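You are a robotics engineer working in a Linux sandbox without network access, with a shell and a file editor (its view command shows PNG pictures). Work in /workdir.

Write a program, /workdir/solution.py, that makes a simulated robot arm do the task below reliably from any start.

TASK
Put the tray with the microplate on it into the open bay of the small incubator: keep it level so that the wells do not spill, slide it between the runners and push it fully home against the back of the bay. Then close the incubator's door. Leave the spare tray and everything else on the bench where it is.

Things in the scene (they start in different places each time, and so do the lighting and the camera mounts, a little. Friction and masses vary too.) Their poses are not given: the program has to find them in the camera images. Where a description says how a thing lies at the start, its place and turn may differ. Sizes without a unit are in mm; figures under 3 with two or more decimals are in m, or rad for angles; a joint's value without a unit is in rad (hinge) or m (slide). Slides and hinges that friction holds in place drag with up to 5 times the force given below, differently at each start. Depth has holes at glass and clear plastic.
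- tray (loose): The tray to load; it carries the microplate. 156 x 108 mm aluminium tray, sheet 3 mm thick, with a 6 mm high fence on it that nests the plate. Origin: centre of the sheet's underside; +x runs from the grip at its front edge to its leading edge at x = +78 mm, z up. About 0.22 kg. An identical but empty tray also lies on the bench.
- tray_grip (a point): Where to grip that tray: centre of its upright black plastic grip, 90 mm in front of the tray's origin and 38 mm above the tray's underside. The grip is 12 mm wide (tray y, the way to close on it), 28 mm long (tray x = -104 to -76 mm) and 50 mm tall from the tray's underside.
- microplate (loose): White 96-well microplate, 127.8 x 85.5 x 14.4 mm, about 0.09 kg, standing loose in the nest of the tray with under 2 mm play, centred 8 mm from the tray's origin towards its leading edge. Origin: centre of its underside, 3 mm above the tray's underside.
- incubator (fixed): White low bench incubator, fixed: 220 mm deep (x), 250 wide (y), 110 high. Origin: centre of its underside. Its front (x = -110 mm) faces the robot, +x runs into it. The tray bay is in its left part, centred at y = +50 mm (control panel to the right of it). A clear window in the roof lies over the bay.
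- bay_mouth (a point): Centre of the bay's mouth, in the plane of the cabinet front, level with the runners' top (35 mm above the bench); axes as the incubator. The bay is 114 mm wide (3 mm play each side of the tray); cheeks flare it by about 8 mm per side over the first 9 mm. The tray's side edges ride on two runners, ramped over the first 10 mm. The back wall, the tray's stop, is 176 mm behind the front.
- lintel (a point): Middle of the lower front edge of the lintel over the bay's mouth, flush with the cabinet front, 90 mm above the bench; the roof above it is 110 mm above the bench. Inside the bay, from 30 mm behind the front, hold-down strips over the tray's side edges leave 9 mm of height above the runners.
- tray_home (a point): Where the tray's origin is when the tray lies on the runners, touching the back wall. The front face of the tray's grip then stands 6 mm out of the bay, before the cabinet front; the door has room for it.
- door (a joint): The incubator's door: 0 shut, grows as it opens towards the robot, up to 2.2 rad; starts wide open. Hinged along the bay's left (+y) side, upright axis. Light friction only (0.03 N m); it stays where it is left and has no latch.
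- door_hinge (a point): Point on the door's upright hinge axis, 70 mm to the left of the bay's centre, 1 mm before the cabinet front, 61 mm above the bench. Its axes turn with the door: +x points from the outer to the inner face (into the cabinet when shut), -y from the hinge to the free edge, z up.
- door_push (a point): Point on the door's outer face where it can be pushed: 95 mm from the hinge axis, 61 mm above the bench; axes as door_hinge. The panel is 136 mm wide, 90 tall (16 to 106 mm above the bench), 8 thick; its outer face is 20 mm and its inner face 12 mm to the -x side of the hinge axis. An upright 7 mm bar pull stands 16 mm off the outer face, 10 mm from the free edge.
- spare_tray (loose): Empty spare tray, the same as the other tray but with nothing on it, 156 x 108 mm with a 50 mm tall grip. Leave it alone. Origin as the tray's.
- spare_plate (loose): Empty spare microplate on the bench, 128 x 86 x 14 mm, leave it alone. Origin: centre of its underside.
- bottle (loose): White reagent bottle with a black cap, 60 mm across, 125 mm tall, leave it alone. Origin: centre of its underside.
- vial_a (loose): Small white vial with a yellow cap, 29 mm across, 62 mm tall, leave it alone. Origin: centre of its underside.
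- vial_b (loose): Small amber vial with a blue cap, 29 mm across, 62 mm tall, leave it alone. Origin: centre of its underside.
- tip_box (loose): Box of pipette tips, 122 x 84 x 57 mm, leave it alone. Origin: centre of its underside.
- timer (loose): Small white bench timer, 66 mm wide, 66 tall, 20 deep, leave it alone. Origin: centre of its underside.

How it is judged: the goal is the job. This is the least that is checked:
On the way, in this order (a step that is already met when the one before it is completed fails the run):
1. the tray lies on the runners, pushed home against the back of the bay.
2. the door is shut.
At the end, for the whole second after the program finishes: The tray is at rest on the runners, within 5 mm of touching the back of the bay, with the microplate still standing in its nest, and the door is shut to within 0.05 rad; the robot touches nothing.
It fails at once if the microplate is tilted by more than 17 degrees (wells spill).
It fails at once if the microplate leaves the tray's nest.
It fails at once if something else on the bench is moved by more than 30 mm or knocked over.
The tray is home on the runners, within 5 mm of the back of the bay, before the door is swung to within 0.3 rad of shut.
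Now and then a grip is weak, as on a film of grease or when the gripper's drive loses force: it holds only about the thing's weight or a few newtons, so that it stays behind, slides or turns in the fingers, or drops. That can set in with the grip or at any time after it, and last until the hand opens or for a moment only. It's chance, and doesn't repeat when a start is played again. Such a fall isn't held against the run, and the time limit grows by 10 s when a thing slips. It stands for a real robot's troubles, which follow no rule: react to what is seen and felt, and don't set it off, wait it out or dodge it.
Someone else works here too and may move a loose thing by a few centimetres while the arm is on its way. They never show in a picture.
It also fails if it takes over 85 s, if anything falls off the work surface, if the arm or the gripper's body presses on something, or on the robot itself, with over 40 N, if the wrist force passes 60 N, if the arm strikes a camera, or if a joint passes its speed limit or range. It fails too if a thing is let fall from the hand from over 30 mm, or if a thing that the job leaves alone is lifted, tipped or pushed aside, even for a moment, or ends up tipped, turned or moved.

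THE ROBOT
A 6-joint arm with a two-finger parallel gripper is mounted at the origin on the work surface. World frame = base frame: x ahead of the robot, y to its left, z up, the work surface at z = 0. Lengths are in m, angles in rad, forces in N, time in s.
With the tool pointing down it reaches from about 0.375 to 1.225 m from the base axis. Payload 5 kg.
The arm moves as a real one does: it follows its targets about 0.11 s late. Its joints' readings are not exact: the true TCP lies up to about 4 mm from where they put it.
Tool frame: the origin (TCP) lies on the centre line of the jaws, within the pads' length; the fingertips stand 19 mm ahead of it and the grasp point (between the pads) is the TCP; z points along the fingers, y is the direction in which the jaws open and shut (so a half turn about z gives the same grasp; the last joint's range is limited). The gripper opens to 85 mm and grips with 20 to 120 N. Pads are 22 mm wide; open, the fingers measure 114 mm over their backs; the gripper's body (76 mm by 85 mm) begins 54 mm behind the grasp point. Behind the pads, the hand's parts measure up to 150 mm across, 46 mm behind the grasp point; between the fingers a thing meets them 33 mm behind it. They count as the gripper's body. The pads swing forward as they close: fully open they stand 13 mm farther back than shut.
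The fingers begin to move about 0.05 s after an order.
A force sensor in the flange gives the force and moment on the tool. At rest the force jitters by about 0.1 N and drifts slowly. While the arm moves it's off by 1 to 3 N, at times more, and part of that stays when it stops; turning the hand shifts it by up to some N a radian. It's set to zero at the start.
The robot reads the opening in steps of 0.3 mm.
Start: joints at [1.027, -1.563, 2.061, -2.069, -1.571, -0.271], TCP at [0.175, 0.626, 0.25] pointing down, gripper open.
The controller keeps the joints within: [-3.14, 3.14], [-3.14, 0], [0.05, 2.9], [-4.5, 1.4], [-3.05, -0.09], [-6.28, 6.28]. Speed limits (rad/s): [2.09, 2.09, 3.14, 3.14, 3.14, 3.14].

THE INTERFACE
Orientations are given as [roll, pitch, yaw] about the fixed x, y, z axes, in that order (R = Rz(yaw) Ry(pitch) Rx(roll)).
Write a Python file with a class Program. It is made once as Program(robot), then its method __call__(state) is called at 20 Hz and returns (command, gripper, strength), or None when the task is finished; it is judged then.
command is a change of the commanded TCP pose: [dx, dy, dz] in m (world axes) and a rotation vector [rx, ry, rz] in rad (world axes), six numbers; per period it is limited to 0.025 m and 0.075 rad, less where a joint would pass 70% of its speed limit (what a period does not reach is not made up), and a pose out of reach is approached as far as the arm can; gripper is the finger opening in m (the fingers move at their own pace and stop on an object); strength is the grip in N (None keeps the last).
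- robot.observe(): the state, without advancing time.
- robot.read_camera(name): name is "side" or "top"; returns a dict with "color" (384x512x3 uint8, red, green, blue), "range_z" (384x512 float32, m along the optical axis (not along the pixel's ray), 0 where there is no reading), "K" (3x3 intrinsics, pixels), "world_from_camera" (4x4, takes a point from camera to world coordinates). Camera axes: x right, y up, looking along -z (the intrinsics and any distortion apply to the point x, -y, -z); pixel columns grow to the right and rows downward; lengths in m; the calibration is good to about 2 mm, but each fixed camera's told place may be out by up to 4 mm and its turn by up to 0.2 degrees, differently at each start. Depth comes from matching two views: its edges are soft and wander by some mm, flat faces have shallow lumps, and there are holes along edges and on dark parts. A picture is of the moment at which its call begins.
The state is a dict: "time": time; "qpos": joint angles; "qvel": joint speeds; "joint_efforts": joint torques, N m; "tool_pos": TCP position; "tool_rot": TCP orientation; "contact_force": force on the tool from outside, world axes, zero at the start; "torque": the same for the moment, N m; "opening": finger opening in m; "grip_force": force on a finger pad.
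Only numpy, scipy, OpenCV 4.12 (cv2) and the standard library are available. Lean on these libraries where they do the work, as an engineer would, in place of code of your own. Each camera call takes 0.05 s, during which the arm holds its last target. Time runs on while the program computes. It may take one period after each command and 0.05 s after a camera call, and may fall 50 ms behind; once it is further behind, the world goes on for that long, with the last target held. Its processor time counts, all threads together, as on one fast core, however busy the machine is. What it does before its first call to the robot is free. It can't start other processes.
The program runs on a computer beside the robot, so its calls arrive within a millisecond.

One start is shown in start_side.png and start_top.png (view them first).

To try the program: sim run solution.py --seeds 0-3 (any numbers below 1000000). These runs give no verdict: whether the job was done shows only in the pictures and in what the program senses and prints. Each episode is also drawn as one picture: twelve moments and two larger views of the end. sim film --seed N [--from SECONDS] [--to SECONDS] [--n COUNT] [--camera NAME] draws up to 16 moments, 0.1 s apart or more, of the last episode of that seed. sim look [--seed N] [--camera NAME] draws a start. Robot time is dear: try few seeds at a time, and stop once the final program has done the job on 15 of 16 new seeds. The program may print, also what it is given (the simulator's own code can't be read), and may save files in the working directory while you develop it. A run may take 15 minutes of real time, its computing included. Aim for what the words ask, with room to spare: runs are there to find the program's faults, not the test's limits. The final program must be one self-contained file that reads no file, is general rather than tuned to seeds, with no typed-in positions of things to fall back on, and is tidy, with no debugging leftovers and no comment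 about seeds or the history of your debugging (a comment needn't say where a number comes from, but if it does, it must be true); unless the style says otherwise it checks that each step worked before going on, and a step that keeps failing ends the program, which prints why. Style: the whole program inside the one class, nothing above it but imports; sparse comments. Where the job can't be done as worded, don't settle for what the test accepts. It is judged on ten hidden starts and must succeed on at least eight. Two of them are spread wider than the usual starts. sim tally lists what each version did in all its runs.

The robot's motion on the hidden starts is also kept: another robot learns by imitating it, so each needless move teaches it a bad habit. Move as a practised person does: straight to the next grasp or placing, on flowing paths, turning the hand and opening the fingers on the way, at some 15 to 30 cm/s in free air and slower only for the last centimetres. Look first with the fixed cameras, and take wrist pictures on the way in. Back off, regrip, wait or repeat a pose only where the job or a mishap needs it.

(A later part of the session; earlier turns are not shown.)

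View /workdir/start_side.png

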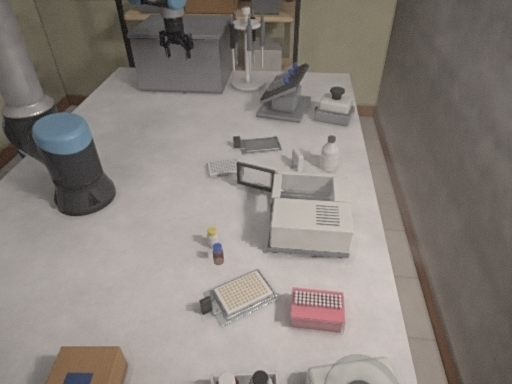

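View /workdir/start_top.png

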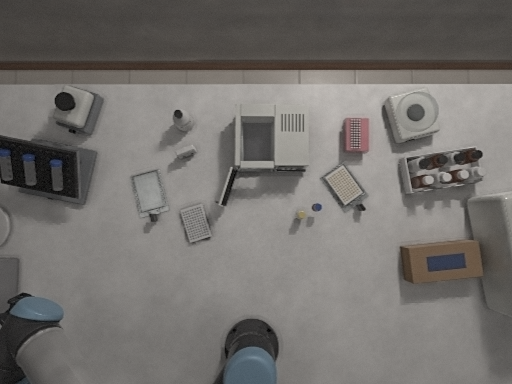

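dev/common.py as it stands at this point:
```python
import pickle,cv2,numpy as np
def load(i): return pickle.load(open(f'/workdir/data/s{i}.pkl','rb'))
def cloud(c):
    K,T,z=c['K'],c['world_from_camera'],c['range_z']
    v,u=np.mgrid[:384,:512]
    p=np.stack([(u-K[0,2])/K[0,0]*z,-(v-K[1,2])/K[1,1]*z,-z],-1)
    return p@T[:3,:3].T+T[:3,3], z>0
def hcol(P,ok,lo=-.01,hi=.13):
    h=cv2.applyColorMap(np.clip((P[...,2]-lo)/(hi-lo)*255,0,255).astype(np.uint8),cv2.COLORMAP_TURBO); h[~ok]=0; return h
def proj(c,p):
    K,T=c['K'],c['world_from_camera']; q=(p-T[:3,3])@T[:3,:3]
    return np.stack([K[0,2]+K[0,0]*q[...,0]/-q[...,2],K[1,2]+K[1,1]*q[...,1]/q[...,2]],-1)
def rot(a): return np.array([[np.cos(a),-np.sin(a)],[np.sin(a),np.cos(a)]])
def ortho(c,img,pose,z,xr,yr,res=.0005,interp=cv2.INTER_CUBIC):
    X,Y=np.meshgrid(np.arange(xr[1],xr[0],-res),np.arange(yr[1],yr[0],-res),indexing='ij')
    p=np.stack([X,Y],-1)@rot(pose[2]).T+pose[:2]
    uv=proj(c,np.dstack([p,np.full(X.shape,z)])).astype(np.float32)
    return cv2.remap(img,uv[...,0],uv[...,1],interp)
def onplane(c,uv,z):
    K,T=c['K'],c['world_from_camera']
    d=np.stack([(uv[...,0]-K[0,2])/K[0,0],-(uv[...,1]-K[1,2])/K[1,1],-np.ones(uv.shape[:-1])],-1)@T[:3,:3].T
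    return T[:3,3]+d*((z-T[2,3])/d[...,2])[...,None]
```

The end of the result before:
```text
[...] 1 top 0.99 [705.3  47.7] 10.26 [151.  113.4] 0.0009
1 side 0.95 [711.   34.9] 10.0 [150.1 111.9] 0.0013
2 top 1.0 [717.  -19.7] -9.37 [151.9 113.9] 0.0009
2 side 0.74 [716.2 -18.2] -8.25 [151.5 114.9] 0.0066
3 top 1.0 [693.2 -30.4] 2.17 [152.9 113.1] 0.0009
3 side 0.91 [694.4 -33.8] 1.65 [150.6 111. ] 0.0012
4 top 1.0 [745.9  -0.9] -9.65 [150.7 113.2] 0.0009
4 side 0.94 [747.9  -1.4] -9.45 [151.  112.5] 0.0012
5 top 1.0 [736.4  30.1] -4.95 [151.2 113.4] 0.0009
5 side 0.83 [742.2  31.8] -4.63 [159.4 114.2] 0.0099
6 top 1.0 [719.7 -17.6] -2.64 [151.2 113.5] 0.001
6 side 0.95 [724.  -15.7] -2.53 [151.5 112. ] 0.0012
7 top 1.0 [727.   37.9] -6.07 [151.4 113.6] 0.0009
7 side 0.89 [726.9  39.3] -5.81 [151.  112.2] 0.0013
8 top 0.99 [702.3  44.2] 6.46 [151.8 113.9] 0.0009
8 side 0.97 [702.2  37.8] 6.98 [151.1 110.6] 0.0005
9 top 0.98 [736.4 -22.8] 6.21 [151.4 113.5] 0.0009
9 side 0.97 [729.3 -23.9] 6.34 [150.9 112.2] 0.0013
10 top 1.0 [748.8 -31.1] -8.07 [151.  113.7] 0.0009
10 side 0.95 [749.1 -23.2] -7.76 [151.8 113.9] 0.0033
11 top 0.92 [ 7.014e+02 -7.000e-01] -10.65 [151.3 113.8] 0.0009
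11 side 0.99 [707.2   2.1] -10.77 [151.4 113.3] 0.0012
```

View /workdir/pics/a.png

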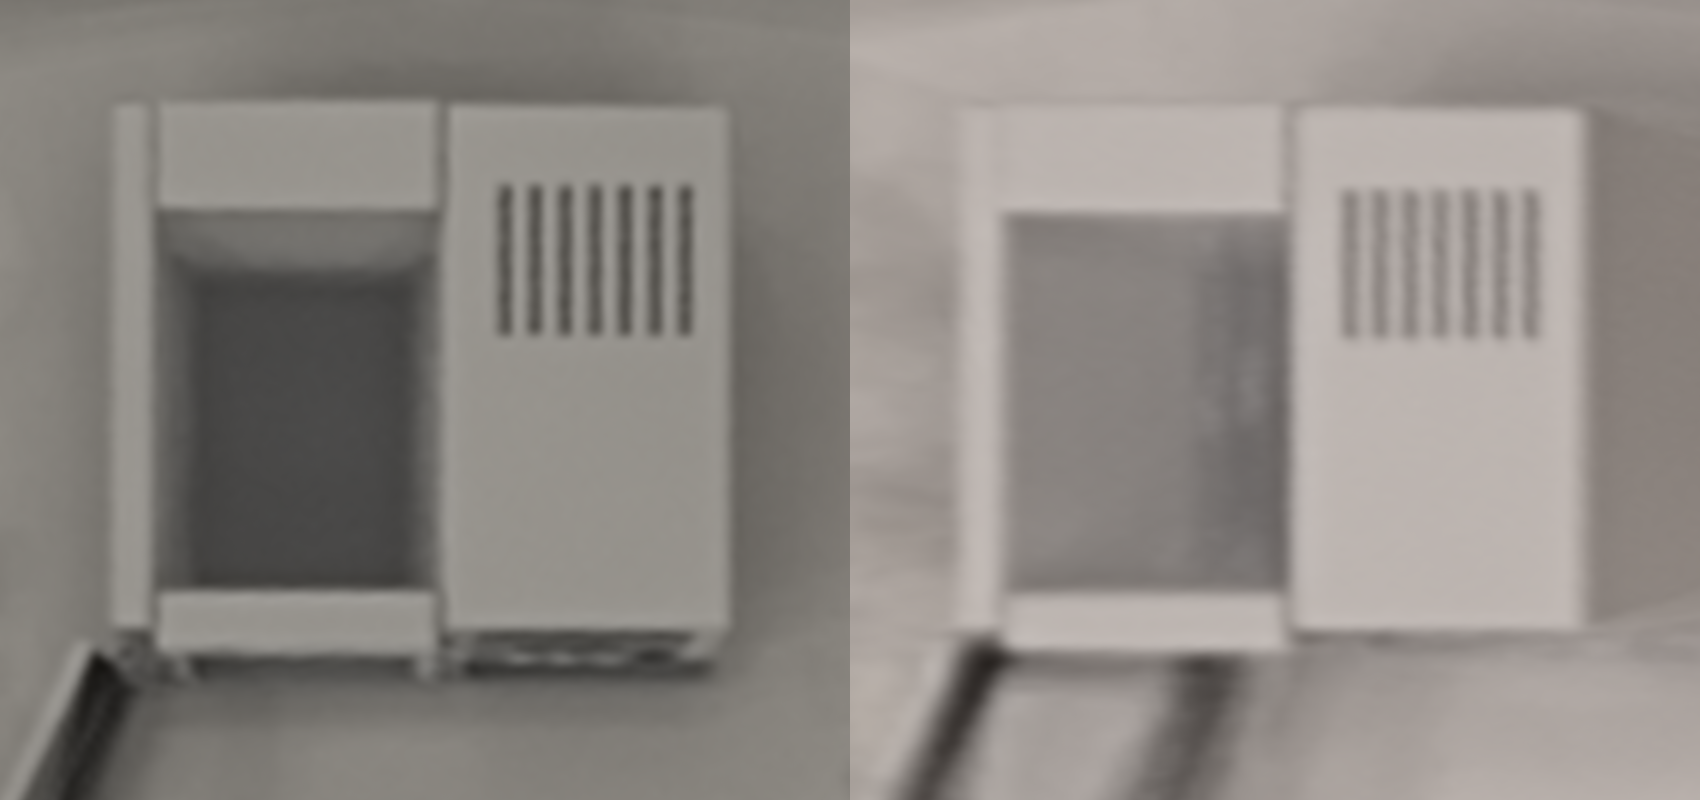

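```bash
cd /workdir; cat > dev/v4.py <<'E'
from common import *
from scipy.optimize import minimize
from scipy import ndimage as ni
acc=[];acc2=[];tiles=[]
for i in range(12):
    d=load(i); c=d['top'][0]; P,ok=cloud(c)
    col=c['color'].astype(np.float32)
    yel=(col[...,0]+col[...,1])/2-col[...,2]; yel/=col.mean(2)+10
    bench=ok&(abs(P[...,2])<.008); yel-=np.median(yel[bench])
    m=(cv2.blur(yel,(5,5))>.05)&(abs(cv2.blur(P[...,2],(5,5))-.017)<.012)
    lab,n=ni.label(m); k=np.argmax(np.bincount(lab.ravel())[1:])+1; m=lab==k
    v,u=np.nonzero(m); p=onplane(c,np.c_[u,v].astype(float),.0174)[:,:2]
    w,V=np.linalg.eigh(np.cov(p.T)); a=np.arctan(V[1,1]/V[0,1]); x0=np.array([*p.mean(0),a])
    g=col[...,2]; hp=ni.spline_filter(g)
    W=np.array([((i-5.5)*.009,(j-3.5)*.009) for i in range(12) for j in range(8)])
    B=np.array([((i-6)*.009,(j-4)*.009) for i in range(13) for j in range(9)])
    def S(x,Q):
        uv=proj(c,np.c_[Q@rot(x[2]).T+x[:2],np.full(len(Q),.0174)]); return ni.map_coordinates(hp,uv.T[::-1],prefilter=False).mean()
    f=lambda x:S(x,W)-S(x,B)
    best=min(([dx,dy,da] for dx in np.arange(-.004,.0041,.002) for dy in np.arange(-.004,.0041,.002) for da in np.arange(-.08,.081,.02)),key=lambda e:f(x0+e))
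    r=minimize(lambda e:f(x0+best+e*[.001,.001,.02]),[0,0,0],method='Nelder-Mead',options=dict(initial_simplex=np.r_[np.zeros((1,3)),np.eye(3)]));x=x0+best+r.x*[.001,.001,.02]
    print(i,m.sum(),np.round(x[:2]*1000,1),np.degrees(x[2]).round(2),np.round((x-x0)*[1000,1000,57.3],1),round(r.fun,1),np.round(yel[m].mean(),3))
    o=ortho(c,c['color'][...,::-1],x,.0174,(-.14,.1),(-.08,.08),.0005); tiles.append(o)
cv2.imwrite('pics/a.png',np.vstack([np.hstack(tiles[:6]),np.hstack(tiles[6:])]))
E
python3 dev/v4.py
```

View /workdir/pics/a.png

```text
0 291 [623.3 331.9] 4.32 [ 3.  -0.8 -7.9] -34.8 0.054
1 600 [584.  268.1] -2.11 [ 0.1 -0.3  0.5] -21.7 0.086
2 441 [520.5 306.9] -37.21 [0.6 0.4 1.2] -31.1 0.068
3 346 [529.8 262.1] -13.6 [-1.6  0.9  1.2] -30.0 0.066
4 354 [597.7 262.7] -10.03 [ 2.1  0.6 -3.7] -25.5 0.068
5 322 [ 500.3 -381.1] -27.37 [ 1.7 -4.1 -5.9] -27.5 0.062
6 750 [1292.6  161.3] -89.9 [ 6.8 -2.2 -0.2] -5.1 0.098
7 265 [436.5 381.5] 19.86 [-2.7 -0.3 -0.5] -28.2 0.057
8 424 [ 529.2 -436.3] -11.24 [1.9 0.6 3.9] -29.8 0.071
9 179 [ 303.6 -555.3] 4.66 [  3.  -10.   12.6] -5.4 0.145
10 175 [ 279.2 -541.3] 5.79 [-4.6 -2.6 -1.2] -3.1 0.126
11 422 [ 547.7 -394.8] -31.71 [ 2.2 -1.9 -4.2] -33.1 0.07
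```

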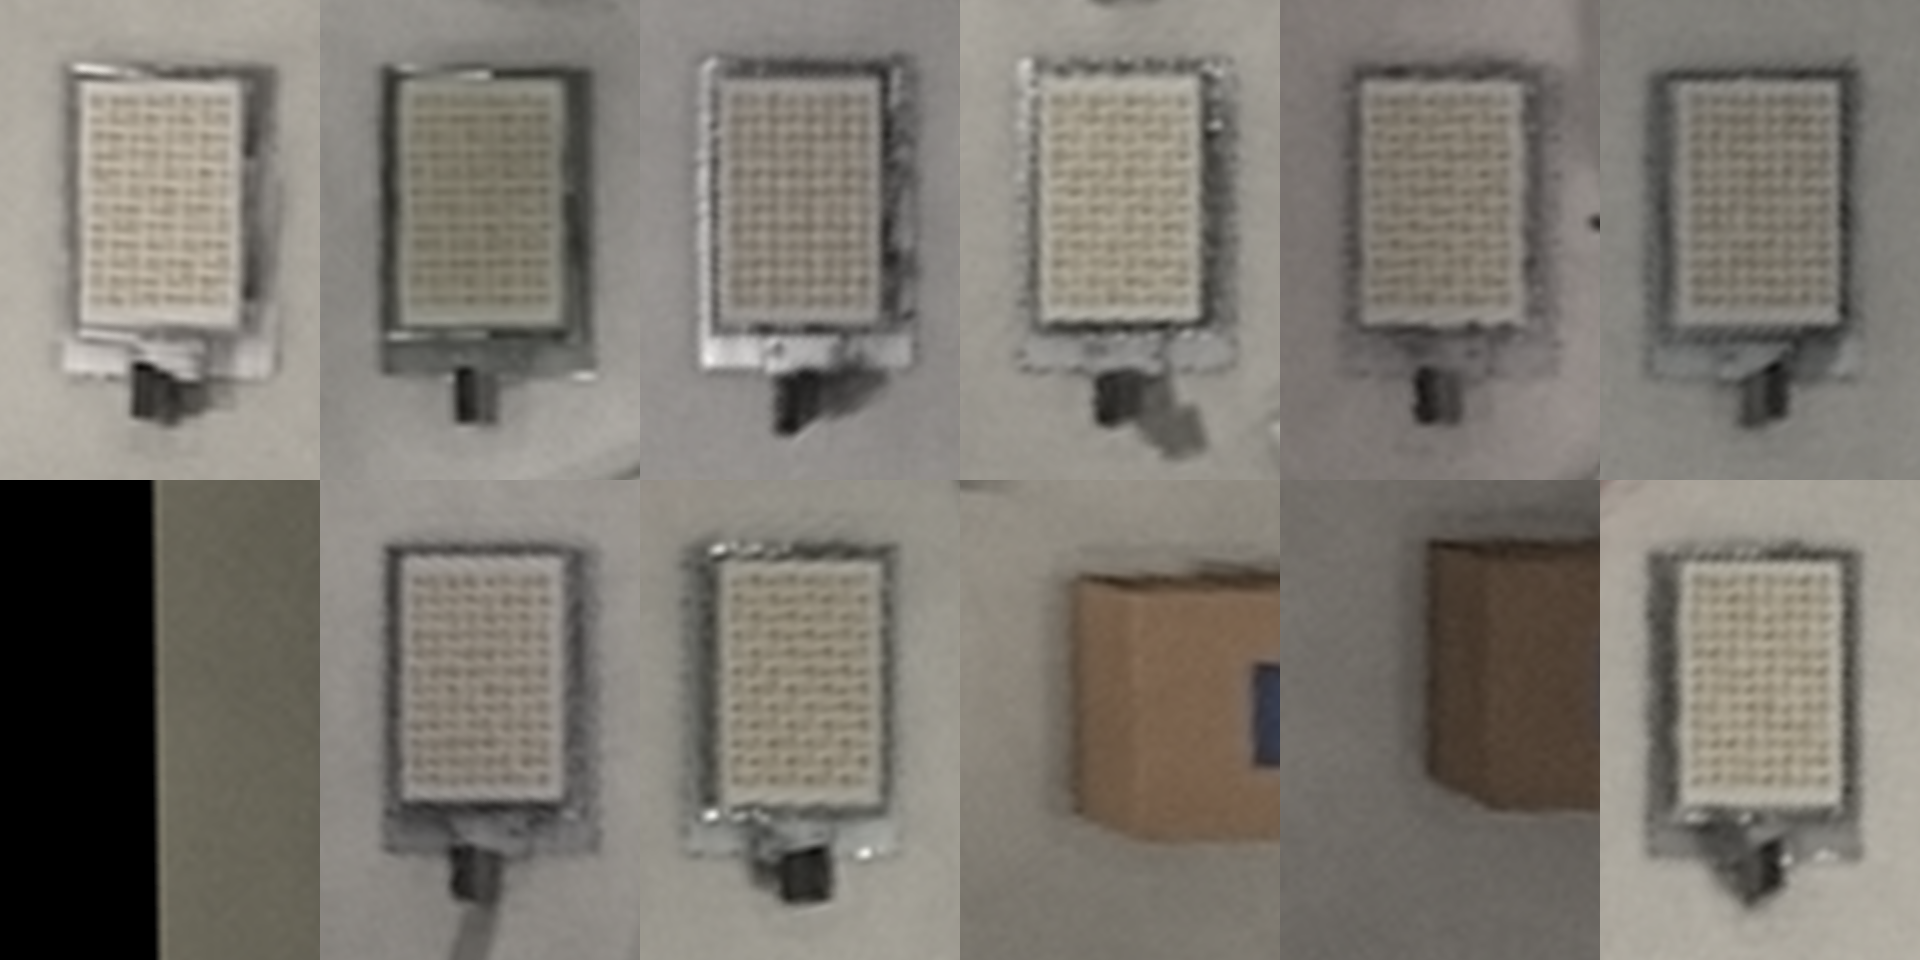

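```bash
cd /workdir; cat > solution.py <<'E'
import cv2
import numpy as np
from scipy import ndimage
from scipy.interpolate import BSpline
from scipy.optimize import least_squares
from scipy.spatial.transform import Rotation


class Program:
    """Loads the tray into the incubator and shuts the door.

    Things have poses (x, y, yaw); the hand has (x, y, z, yaw, lean), where lean
    tips the fingers forward. The bay's frame lies at the centre of its mouth.
    """

    DT = 0.05
    SPEED, CARRY_SPEED, ACCEL = 0.28, 0.20, 0.7
    TURN_ARM = 0.2  # path length that one radian counts as
    MIN_REACH = 0.375
    TRIES = 4

    # Tray, relative to the centre of its grip
    GRIP_Z, GRIP_HALF, TO_PLATE, TO_EDGE, PLATE_TOP = 0.038, 0.014, 0.098, 0.168, 0.0174
    # Incubator, in the bay's frame
    ROOF, RUNNERS, HOME = 0.110, 0.035, 0.008
    WINDOW_X, WINDOW_HALF = 0.100, (0.076, 0.057)
    HINGE, DOOR_FACE, DOOR_TOP = (-0.001, 0.070), 0.020, 0.106
    # Hand
    OPEN, STRENGTH = 0.042, 100.0
    LEAN, NOSE = 0.3, 0.016  # at this lean the fingertips stand NOSE ahead of the TCP

    PIXEL = 0.0015  # of rectified pictures
    CELL = 0.004  # of the obstacle map

    def __init__(self, robot):
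        cv2.setNumThreads(1)
        self.robot = robot
        self.script = self.run()
        self.sent = self.goal = None
        self.fingers, self.strength = self.OPEN, self.STRENGTH
        self.speed = 0.0
        self.camera = None
        x, y = self.grid(0.066, 0.045)
        well = np.hypot(x % 0.009 - 0.0045, y % 0.009 - 0.0045) < 0.0033
        well &= (abs(x) < 0.054) & (abs(y) < 0.036)
        self.plate_model = self.detail(cv2.GaussianBlur(np.float32(
            np.where((abs(x) < 0.0625) & (abs(y) < 0.0415), 1.0 - 0.5 * well, 0.75)), (0, 0), 1.2))

    def __call__(self, state):
        self.state = state
        axes = Rotation.from_euler("xyz", state["tool_rot"]).as_matrix()
        self.hand = np.r_[state["tool_pos"], np.arctan2(axes[1, 0], axes[0, 0]), np.arcsin(axes[2, 0])]
        if self.sent is None:
            self.sent, self.goal = self.hand.copy(), self.hand.copy()
        try:
            next(self.script)
        except StopIteration:
            return None
        except RuntimeError as why:
            print("Stopped:", why)
            return None
        step = self.goal - self.sent
        step /= max(1.0, np.linalg.norm(step[:3]) / 0.0245, np.linalg.norm(step[3:]) / 0.073)
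        before, after = (Rotation.from_euler("xyz", [np.pi, -p[4], p[3]]) for p in (self.sent, self.sent + step))
        self.sent = self.sent + step
        return np.r_[step[:3], (after * before.inv()).as_rotvec()], self.fingers, self.strength

    # ---- Geometry

    @staticmethod
    def place(pose, x, y):
        """World x, y of points given in the frame of a pose."""
        c, s = np.cos(pose[2]), np.sin(pose[2])
        return np.stack([pose[0] + c * x - s * y, pose[1] + s * x + c * y], -1)

    @staticmethod
    def local(pose, points):
        c, s = np.cos(pose[2]), np.sin(pose[2])
        x, y = points[..., 0] - pose[0], points[..., 1] - pose[1]
        return c * x + s * y, c * y - s * x

    def shifted(self, pose, x, y=0.0, yaw=0.0):
        return np.r_[self.place(pose, x, y), pose[2] + yaw]

    def grid(self, half_x, half_y):
        nx, ny = round(half_x / self.PIXEL), round(half_y / self.PIXEL)
        return np.meshgrid(np.arange(-nx, nx + 1) * self.PIXEL, np.arange(-ny, ny + 1) * self.PIXEL)

    # ---- Seeing

    def look(self):
        view = self.robot.read_camera("top")
        if self.camera is None:
            self.calibrate(view)
        self.depth = view["range_z"]
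        self.height = np.where(self.depth > 0, self.eye[2] + self.rays[..., 2] * self.depth, np.nan).astype(np.float32)
        self.shade = np.log(view["color"][..., 1:].astype(np.float32) @ np.float32([0.4, 0.6]) + 10)

    def calibrate(self, view):
        """Corrects the camera's tilt and height so that the bench lies at z = 0."""
        self.K, depth = view["K"], view["range_z"]
        self.camera, self.eye = view["world_from_camera"][:3, :3], view["world_from_camera"][:3, 3].copy()
        v, u = np.indices(depth.shape)
        rays = np.dstack([(u - self.K[0, 2]) / self.K[0, 0], (self.K[1, 2] - v) / self.K[1, 1], -np.ones(u.shape)])
        offsets = (rays * depth[..., None])[::3, ::3].reshape(-1, 3) @ self.camera.T
        design, z = np.c_[offsets[:, :2], np.ones(len(offsets))], offsets[:, 2] + self.eye[2]
        plane = np.zeros(3)
        for band in (0.018, 0.010, 0.007, 0.007):
            bench = abs(z - design @ plane) < band
            plane = np.linalg.lstsq(design[bench], z[bench], rcond=None)[0]
        self.camera = Rotation.from_rotvec([-plane[1], plane[0], 0]).as_matrix() @ self.camera
        self.eye[2] -= plane[2]
        self.rays = (rays @ self.camera.T).astype(np.float32)

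    def at_height(self, rays, z):
        return self.eye[:2] + rays[..., :2] * ((z - self.eye[2]) / rays[..., 2])[..., None]

    def sample(self, image, xy, z, mode=cv2.INTER_NEAREST):
        """An image's values where the given world points appear in it."""
        p = (np.dstack([xy, np.broadcast_to(z, xy.shape[:2])]) - self.eye) @ self.camera
        u = self.K[0, 2] - self.K[0, 0] * p[..., 0] / p[..., 2]
        v = self.K[1, 2] + self.K[1, 1] * p[..., 1] / p[..., 2]
        return cv2.remap(image, np.float32(u), np.float32(v), mode, borderMode=cv2.BORDER_REPLICATE)

    @staticmethod
    def detail(image):
        return np.clip(image - cv2.GaussianBlur(image, (0, 0), 2.5), -0.12, 0.12)

    def find_bay(self):
        """The clear roof window leaves a sharp-edged hole in the depth picture."""
        holes = cv2.morphologyEx(np.uint8(self.depth == 0), cv2.MORPH_OPEN, np.ones((3, 3)))
        count, labels, stats, _ = cv2.connectedComponentsWithStats(holes, connectivity=4)
        for k in range(1, count):
            if not 800 < stats[k, cv2.CC_STAT_AREA] < 4000:
                continue
            hole = labels == k
            rim = self.height[cv2.dilate(np.uint8(hole), np.ones((7, 7))) > hole]
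            if np.mean(abs(rim - self.ROOF) < 0.012) < 0.6:
                continue
            edge = self.at_height(np.r_[(self.rays[1:] + self.rays[:-1])[hole[1:] != hole[:-1]],
                                        (self.rays[:, 1:] + self.rays[:, :-1])[hole[:, 1:] != hole[:, :-1]]], self.ROOF)
            centre = edge.mean(0)
            axis = np.linalg.eigh(np.cov(edge.T))[1][:, 1]
            axis *= np.sign(axis @ centre)
            fit = least_squares(lambda pose: (np.abs(self.local(pose, edge)).T - self.WINDOW_HALF).max(1),
                                [*centre, np.arctan2(axis[1], axis[0])], loss="cauchy", f_scale=0.002)
            if np.median(abs(fit.fun)) < 0.002:
                return self.shifted(self.refine_window(fit.x), -self.WINDOW_X)
        raise RuntimeError("the incubator is not in sight")

    def refine_window(self, window):
        """Aligns the window's ends and the roof's vent slots with the colour picture."""
        x, y = self.grid(0.096, 0.168)
        slots = (abs(x - 0.056) < 0.030) & (abs(y + 0.118) < 0.039)
        dark = np.clip((0.0026 - abs((y + 0.124) % 0.012 - 0.006)) / self.PIXEL + 0.5, 0, 1) * slots
        dark += np.clip((self.WINDOW_HALF[0] - abs(x)) / self.PIXEL + 0.5, 0, 1) * (abs(y) < self.WINDOW_HALF[1]) * 0.5
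        used = (abs(x - 0.056) < 0.024) & (abs(y + 0.118) < 0.045) | (abs(abs(x) - 0.076) < 0.009) & (abs(y) < 0.045)
        model = self.detail(cv2.GaussianBlur(np.float32(-0.4 * dark), (0, 0), 1.2))
        return self.align(model, window, self.ROOF, x, y, used)

    def align(self, model, pose, z, x, y, used):
        picture = self.detail(self.sample(self.shade, self.place(pose, x, y), z, cv2.INTER_CUBIC))
        try:
            _, warp = cv2.findTransformECC(model, picture, np.eye(2, 3, dtype=np.float32), cv2.MOTION_EUCLIDEAN,
                                           (cv2.TERM_CRITERIA_COUNT | cv2.TERM_CRITERIA_EPS, 12, 1e-4), np.uint8(used), 1)
        except cv2.error:
            return pose
        middle = (np.array(x.shape[::-1]) - 1) / 2
        shift = (warp @ np.r_[middle, 1] - middle) * self.PIXEL
        return self.shifted(pose, *shift, np.arctan2(warp[1, 0], warp[0, 0])) if np.hypot(*shift) < 0.004 else pose

    def match_plate(self, guess, z, reach, turn):
        """Best match of the well grid near a guessed plate pose: (score, pose)."""
        def picture(pose, x, y):
            points = self.place(pose, x, y)
            hidden = cv2.dilate(np.uint8(self.sample(self.height, points, z) > z + 0.03), np.ones((7, 7)))
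            return self.detail(self.sample(self.shade, points, z, cv2.INTER_CUBIC)) * (hidden == 0)

        x, y = self.grid(0.066 + reach, 0.045 + reach)
        best = (-1.0, guess)
        for angle in np.arange(-round(turn / 0.04), round(turn / 0.04) + 1) * 0.04:
            pose = self.shifted(guess, 0, 0, angle)
            scores = cv2.matchTemplate(picture(pose, x, y), self.plate_model, cv2.TM_CCORR_NORMED)
            _, score, _, spot = cv2.minMaxLoc(scores)
            if score > best[0]:
                best = (score, self.shifted(pose, *(np.array(spot) - (len(scores) - 1) / 2) * self.PIXEL))
        x, y = self.grid(0.066, 0.045)
        wells = (abs(x) < 0.055) & (abs(y) < 0.037) & (picture(best[1], x, y) != 0)
        return best[0], self.align(self.plate_model, best[1], z, x, y, wells)

    def find_tray(self):
        """Pose of the grip that stands at the end of a microplate."""
        level = cv2.blur(np.nan_to_num(self.height), (5, 5))
        texture = cv2.blur(np.minimum(abs(self.shade - cv2.blur(self.shade, (3, 3))), 0.06), (7, 7))
        low = np.uint8((level > 0.009) & (level < 0.028) & (texture > 0.015))
        count, labels, stats, _ = cv2.connectedComponentsWithStats(cv2.morphologyEx(low, cv2.MORPH_OPEN, np.ones((9, 9))))
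        found = []
        for k in range(1, count):
            if not 400 < stats[k, cv2.CC_STAT_AREA] < 2500:
                continue
            points = self.at_height(self.rays[labels == k], self.PLATE_TOP)
            axis = np.linalg.eigh(np.cov(points.T))[1][:, 1]
            guess = np.r_[points.mean(0), np.arctan2(axis[1], axis[0])]
            score, plate = self.match_plate(guess, self.PLATE_TOP, 0.018, 0.24)
            for flip in (0, np.pi):
                grip = self.shifted(self.shifted(plate, 0, 0, flip), -self.TO_PLATE)
                grip[2] = (grip[2] + np.pi) % (2 * np.pi) - np.pi
                top = self.place(grip, *self.grid(0.010, 0.003))
                contrast = np.median(self.sample(self.shade, points[None], self.PLATE_TOP)) - np.median(self.sample(self.shade, top, 0.045))
                rise = np.median(np.nan_to_num(self.sample(self.height, top, 0.045), nan=0.045))
                self.note("candidate", score, contrast, rise, grip)
                if score > 0.35 and contrast > 0.4 and 0.02 < rise < 0.06:
                    found.append((score * contrast, grip))
        if not found:
            raise RuntimeError("the tray with the microplate is not in sight")
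        return max(found, key=lambda item: item[0])[1]

    def track_tray(self, grip, lift, reach, turn):
        """The grip's pose in the latest picture, or None if the plate isn't seen near there."""
        score, plate = self.match_plate(self.shifted(grip, self.TO_PLATE), self.PLATE_TOP + lift, reach, turn)
        self.note("track", score, self.shifted(plate, -self.TO_PLATE) - grip)
        return self.shifted(plate, -self.TO_PLATE) if score > 0.35 else None

    def door_frame(self, angle):
        return np.array([*self.place(self.bay, *self.HINGE), self.bay[2] - angle], dtype=object if np.ndim(angle) else float)

    def find_door(self):
        """The door's angle: where its top edge shows best in the depth picture."""
        angles = np.arange(-0.1, 2.4, 0.01)
        top = self.place(self.door_frame(angles[:, None]), -0.014, -np.linspace(0.05, 0.13, 25)).astype(float)
        seen = self.sample(self.height, top, self.DOOR_TOP)
        fit = np.nan_to_num(np.clip(1 - abs(seen - self.DOOR_TOP) / 0.05, 0, 1), nan=0.4).mean(1)
        fit = ndimage.gaussian_filter1d(fit, 4)
        self.note("door", fit.max(), angles[fit.argmax()])
        if fit.max() < 0.45:
            return None
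        return angles[fit.argmax()]

    def note(self, *what):
        pass
E
cat > dev/t1.py <<'E'
import sys,time; sys.path.insert(0,'/workdir')
from common import *
from solution import Program
np.set_printoptions(precision=4,suppress=True)
class R:
    def __init__(s,d,k,cam='top'): s.d=d;s.k=k;s.cam=cam
    def read_camera(s,n): return s.d[s.cam][s.k]
tiles=[]
for i in range(12):
    d=load(i); print('seed',i)
    for k in (0,1):
        p=Program(R(d,k))
        if k==0: p.note=lambda *a:print('   ',*[np.round(x,3) if not isinstance(x,str) else x for x in a])
        rw=p.refine_window
        def f(w): r=rw(w); print('    refine',(r-w)*[1000,1000,57.3]); return r
        p.refine_window=f
        t0=time.process_time(); p.look(); t1=time.process_time(); p.bay=p.find_bay(); t2=time.process_time(); g=p.find_tray(); t3=time.process_time(); a=p.find_door(); t4=time.process_time(); p.track_tray(g,0,.05,.3); t5=time.process_time()
        print('  ',p.bay,g,a,np.diff([t0,t1,t2,t3,t4,t5]).round(3))
E
python3 dev/t1.py
```

```text
seed 0
Traceback (most recent call last):
  File "/workdir/dev/t1.py", line 12, in <module>
    p=Program(R(d,k))
  File "/workdir/solution.py", line 38, in __init__
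    self.script = self.run()
                  ^^^^^^^^
AttributeError: 'Program' object has no attribute 'run'
```

```bash
cd /workdir; cat >> solution.py <<'E'

    def run(self):
        yield
E
python3 dev/t1.py
```

```text
seed 0
    refine [ 0.1346  0.0221 -0.0304]
    candidate 0.218 -0.094 0.007 [0.75  0.593 2.951]
    candidate 0.218 -0.108 0.11 [ 0.558  0.63  -0.19 ]
    candidate 0.694 -0.031 -0.003 [ 0.72   0.338 -3.066]
    candidate 0.694 1.006 0.033 [0.525 0.323 0.075]
    candidate 0.806 -0.12 -0.0 [ 0.525  0.169 -3.047]
    candidate 0.806 0.118 -0.0 [0.33  0.15  0.095]
    door 0.815 1.96
    track 0.727 [-0. -0.  0.]
   [ 0.6391 -0.004  -0.1962] [0.5249 0.3231 0.0754] 1.959999999999999 [0.097 0.072 0.203 0.002 0.122]
    refine [ 0.0627 -0.0543 -0.0066]
   [ 0.6393 -0.004  -0.1954] [0.5251 0.3233 0.0757] 1.959999999999999 [0.054 0.043 0.186 0.001 0.114]
seed 1
    refine [ 0.3729 -0.4698  0.0712]
    candidate 0.7 -0.173 -0.002 [0.684 0.26  3.104]
    candidate 0.7 0.929 0.041 [ 0.488  0.268 -0.037]
    candidate 0.771 -0.007 -0.001 [ 0.473  0.221 -2.82 ]
    candidate 0.771 -0.184 -0.0 [0.287 0.16  0.321]
    door 0.77 1.88
    track 0.726 [ 0.  0. -0.]
   [0.6098 0.0249 0.1807] [ 0.4878  0.2675 -0.0372] 1.879999999999999 [0.046 0.04  0.131 0.002 0.109]
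    refine [ 0.427  -0.4399  0.0961]
   [0.6098 0.0253 0.1805] [ 0.4877  0.268  -0.0376] 1.879999999999999 [0.049 0.044 0.125 0.001 0.11 ]
seed 2
    refine [ 0.6292 -0.1292 -0.0586]
    candidate 0.763 -0.108 0.002 [0.595 0.247 2.492]
    candidate 0.763 1.023 0.039 [ 0.439  0.366 -0.649]
    candidate 0.732 -0.119 0.003 [ 0.475  0.198 -2.872]
    candidate 0.732 -0.091 0.001 [0.286 0.146 0.269]
    door 0.782 1.98
    track 0.801 [ 0. -0.  0.]
   [ 0.6152 -0.0032 -0.1645] [ 0.4389  0.366  -0.6494] 1.979999999999999 [0.064 0.053 0.129 0.002 0.114]
    refine [ 0.61   -0.1433 -0.0313]
   [ 0.6151 -0.0034 -0.1641] [ 0.4389  0.3659 -0.6492] 1.979999999999999 [0.051 0.056 0.126 0.001 0.112]
seed 3
    refine [ 0.8272  0.5161 -0.5325]
    candidate 0.68 0.362 0.001 [0.625 0.241 2.905]
    candidate 0.68 1.017 0.042 [ 0.434  0.287 -0.236]
    candidate 0.747 -0.064 0.002 [ 0.449  0.192 -2.819]
    candidate 0.747 0.004 -0.0 [0.263 0.13  0.323]
    door 0.769 1.92
    track 0.709 [-0.  0. -0.]
   [ 0.5931 -0.0304  0.0301] [ 0.4344  0.2869 -0.2363] 1.919999999999999 [0.072 0.045 0.124 0.002 0.117]
    refine [ 0.8198  0.5132 -0.5213]
   [ 0.5931 -0.0304  0.0303] [ 0.4344  0.287  -0.2375] 1.939999999999999 [0.051 0.047 0.133 0.001 0.119]
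seed 4
    refine [-0.2189  0.6909  0.025 ]
    candidate 0.719 -0.045 0.0 [0.695 0.246 2.966]
    candidate 0.719 1.032 0.035 [ 0.502  0.28  -0.175]
    candidate 0.775 0.032 -0.003 [ 0.469  0.246 -2.515]
    candidate 0.775 -0.154 0.001 [0.311 0.131 0.627]
    door 0.727 1.85
    track 0.746 [ 0. -0.  0.]
   [ 0.6481  0.017  -0.1685] [ 0.5024  0.2801 -0.1753] 1.849999999999999 [0.071 0.052 0.126 0.001 0.1  ]
    refine [-0.1822  0.7326 -0.0412]
   [ 0.6482  0.0175 -0.1697] [ 0.5024  0.2805 -0.1749] 1.859999999999999 [0.036 0.034 0.1   0.001 0.095]
seed 5
    refine [ 0.6957  0.8064 -0.2001]
    candidate 0.724 -0.072 -0.001 [ 0.587 -0.425  2.663]
    candidate 0.724 0.923 0.04 [ 0.413 -0.335 -0.478]
    candidate 0.78 -0.131 0.0 [ 0.485  0.239 -2.768]
    candidate 0.78 0.039 0.001 [0.302 0.168 0.374]
    door 0.682 1.73
    track 0.736 [-0.    -0.     0.001]
   [ 0.6361  0.0392 -0.0904] [ 0.4129 -0.3352 -0.4783] 1.729999999999999 [0.058 0.038 0.095 0.001 0.08 ]
    refine [ 0.6328  0.8729 -0.1127]
   [ 0.6359  0.0394 -0.0906] [ 0.4125 -0.3351 -0.4769] 1.729999999999999 [0.034 0.034 0.086 0.001 0.08 ]
seed 6
    refine [-0.0676  0.3256 -0.0117]
    candidate 0.722 -0.067 -0.003 [ 0.582 -0.31   3.02 ]
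    candidate 0.722 0.687 0.039 [ 0.387 -0.286 -0.121]
    candidate 0.799 -0.149 -0.0 [ 0.425  0.266 -2.352]
    candidate 0.799 -0.061 0.002 [0.287 0.126 0.789]
    door 0.752 1.95
    track 0.766 [ 0.     0.    -0.001]
   [ 0.6187 -0.0088 -0.0461] [ 0.387  -0.2859 -0.1214] 1.9499999999999988 [0.053 0.029 0.1   0.001 0.086]
    refine [-0.0719  0.3415 -0.0439]
   [ 0.6185 -0.0089 -0.0467] [ 0.3869 -0.286  -0.1221] 1.959999999999999 [0.036 0.029 0.089 0.001 0.085]
seed 7
    refine [ 1.3475  0.8355 -0.1449]
    candidate 0.713 -0.16 0.001 [ 0.526  0.414 -2.795]
    candidate 0.713 1.003 0.043 [0.341 0.348 0.346]
    candidate 0.734 -0.138 -0.002 [ 0.456  0.218 -3.083]
    candidate 0.734 -0.033 -0.002 [0.26  0.206 0.058]
    door 0.766 1.94
    track 0.75 [-0.  0. -0.]
   [ 0.6245  0.0502 -0.1085] [0.3413 0.3476 0.3463] 1.939999999999999 [0.055 0.036 0.095 0.001 0.091]
    refine [ 1.3391  0.8352 -0.1318]
   [ 0.6244  0.0502 -0.1089] [0.3411 0.3476 0.3473] 1.939999999999999 [0.036 0.031 0.094 0.001 0.084]
seed 8
    refine [ 0.1429 -0.241   0.0505]
    candidate 0.719 -0.079 -0.004 [ 0.625 -0.456  2.945]
    candidate 0.719 0.969 0.042 [ 0.433 -0.418 -0.197]
    candidate 0.706 0.097 0.002 [ 0.525  0.21  -2.862]
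    candidate 0.706 -0.121 0.003 [0.337 0.155 0.28 ]
    door 0.747 1.96
    track 0.743 [ 0. -0.  0.]
   [0.603  0.032  0.1135] [ 0.433  -0.4178 -0.1968] 1.959999999999999 [0.045 0.026 0.078 0.001 0.069]
    refine [ 0.1724 -0.2186  0.0291]
   [0.6029 0.0322 0.1132] [ 0.4329 -0.4175 -0.1986] 1.9699999999999989 [0.031 0.027 0.092 0.001 0.071]
seed 9
    refine [ 0.7532  0.0482 -0.0649]
    candidate 0.682 -0.034 0.003 [ 0.59  -0.401 -2.931]
    candidate 0.682 0.678 0.041 [ 0.399 -0.442  0.211]
    candidate 0.8 -0.188 -0.002 [ 0.483  0.249 -2.595]
    candidate 0.8 0.181 -0.004 [0.316 0.148 0.546]
    door 0.8 1.74
    track 0.698 [ 0.    -0.     0.001]
   [ 0.6365 -0.0332  0.1075] [ 0.3985 -0.4417  0.2107] 1.7399999999999989 [0.047 0.027 0.079 0.001 0.074]
    refine [ 0.7661 -0.0079  0.0071]
   [ 0.6367 -0.0335  0.1087] [ 0.3987 -0.442   0.2132] 1.759999999999999 [0.038 0.024 0.077 0.001 0.073]
seed 10
    refine [-0.1147  0.4902 -0.2277]
    candidate 0.727 -0.19 0.002 [ 0.604  0.431 -2.946]
    candidate 0.727 0.695 0.027 [0.411 0.393 0.196]
    candidate 0.763 0.153 -0.002 [ 0.507  0.23  -2.788]
    candidate 0.763 -0.169 0.001 [0.323 0.162 0.353]
    door 0.708 1.8
    track 0.733 [ 0. -0.  0.]
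   [ 0.6502 -0.0188 -0.1442] [0.4113 0.3931 0.1959] 1.799999999999999 [0.042 0.035 0.081 0.001 0.078]
    refine [-0.0714  0.4977 -0.2258]
   [ 0.65   -0.0186 -0.1442] [0.411  0.3934 0.1954] 1.819999999999999 [0.034 0.031 0.091 0.001 0.083]
seed 11
    refine [-0.4129 -0.6175  0.1053]
    candidate 0.743 -0.089 0.001 [ 0.635 -0.447  2.588]
    candidate 0.743 1.101 0.042 [ 0.468 -0.344 -0.553]
    candidate 0.789 -0.099 -0.001 [ 0.46   0.201 -2.758]
    candidate 0.789 -0.134 -0.0 [0.279 0.128 0.384]
    door 0.698 2.01
    track 0.783 [ 0.     0.    -0.001]
   [ 0.6071  0.0179 -0.1837] [ 0.4678 -0.3443 -0.5531] 2.009999999999999 [0.051 0.034 0.088 0.001 0.083]
    refine [-0.4228 -0.5994  0.1032]
   [ 0.6069  0.0178 -0.1839] [ 0.4677 -0.3445 -0.5541] 2.009999999999999 [0.04  0.031 0.094 0.001 0.077]
```

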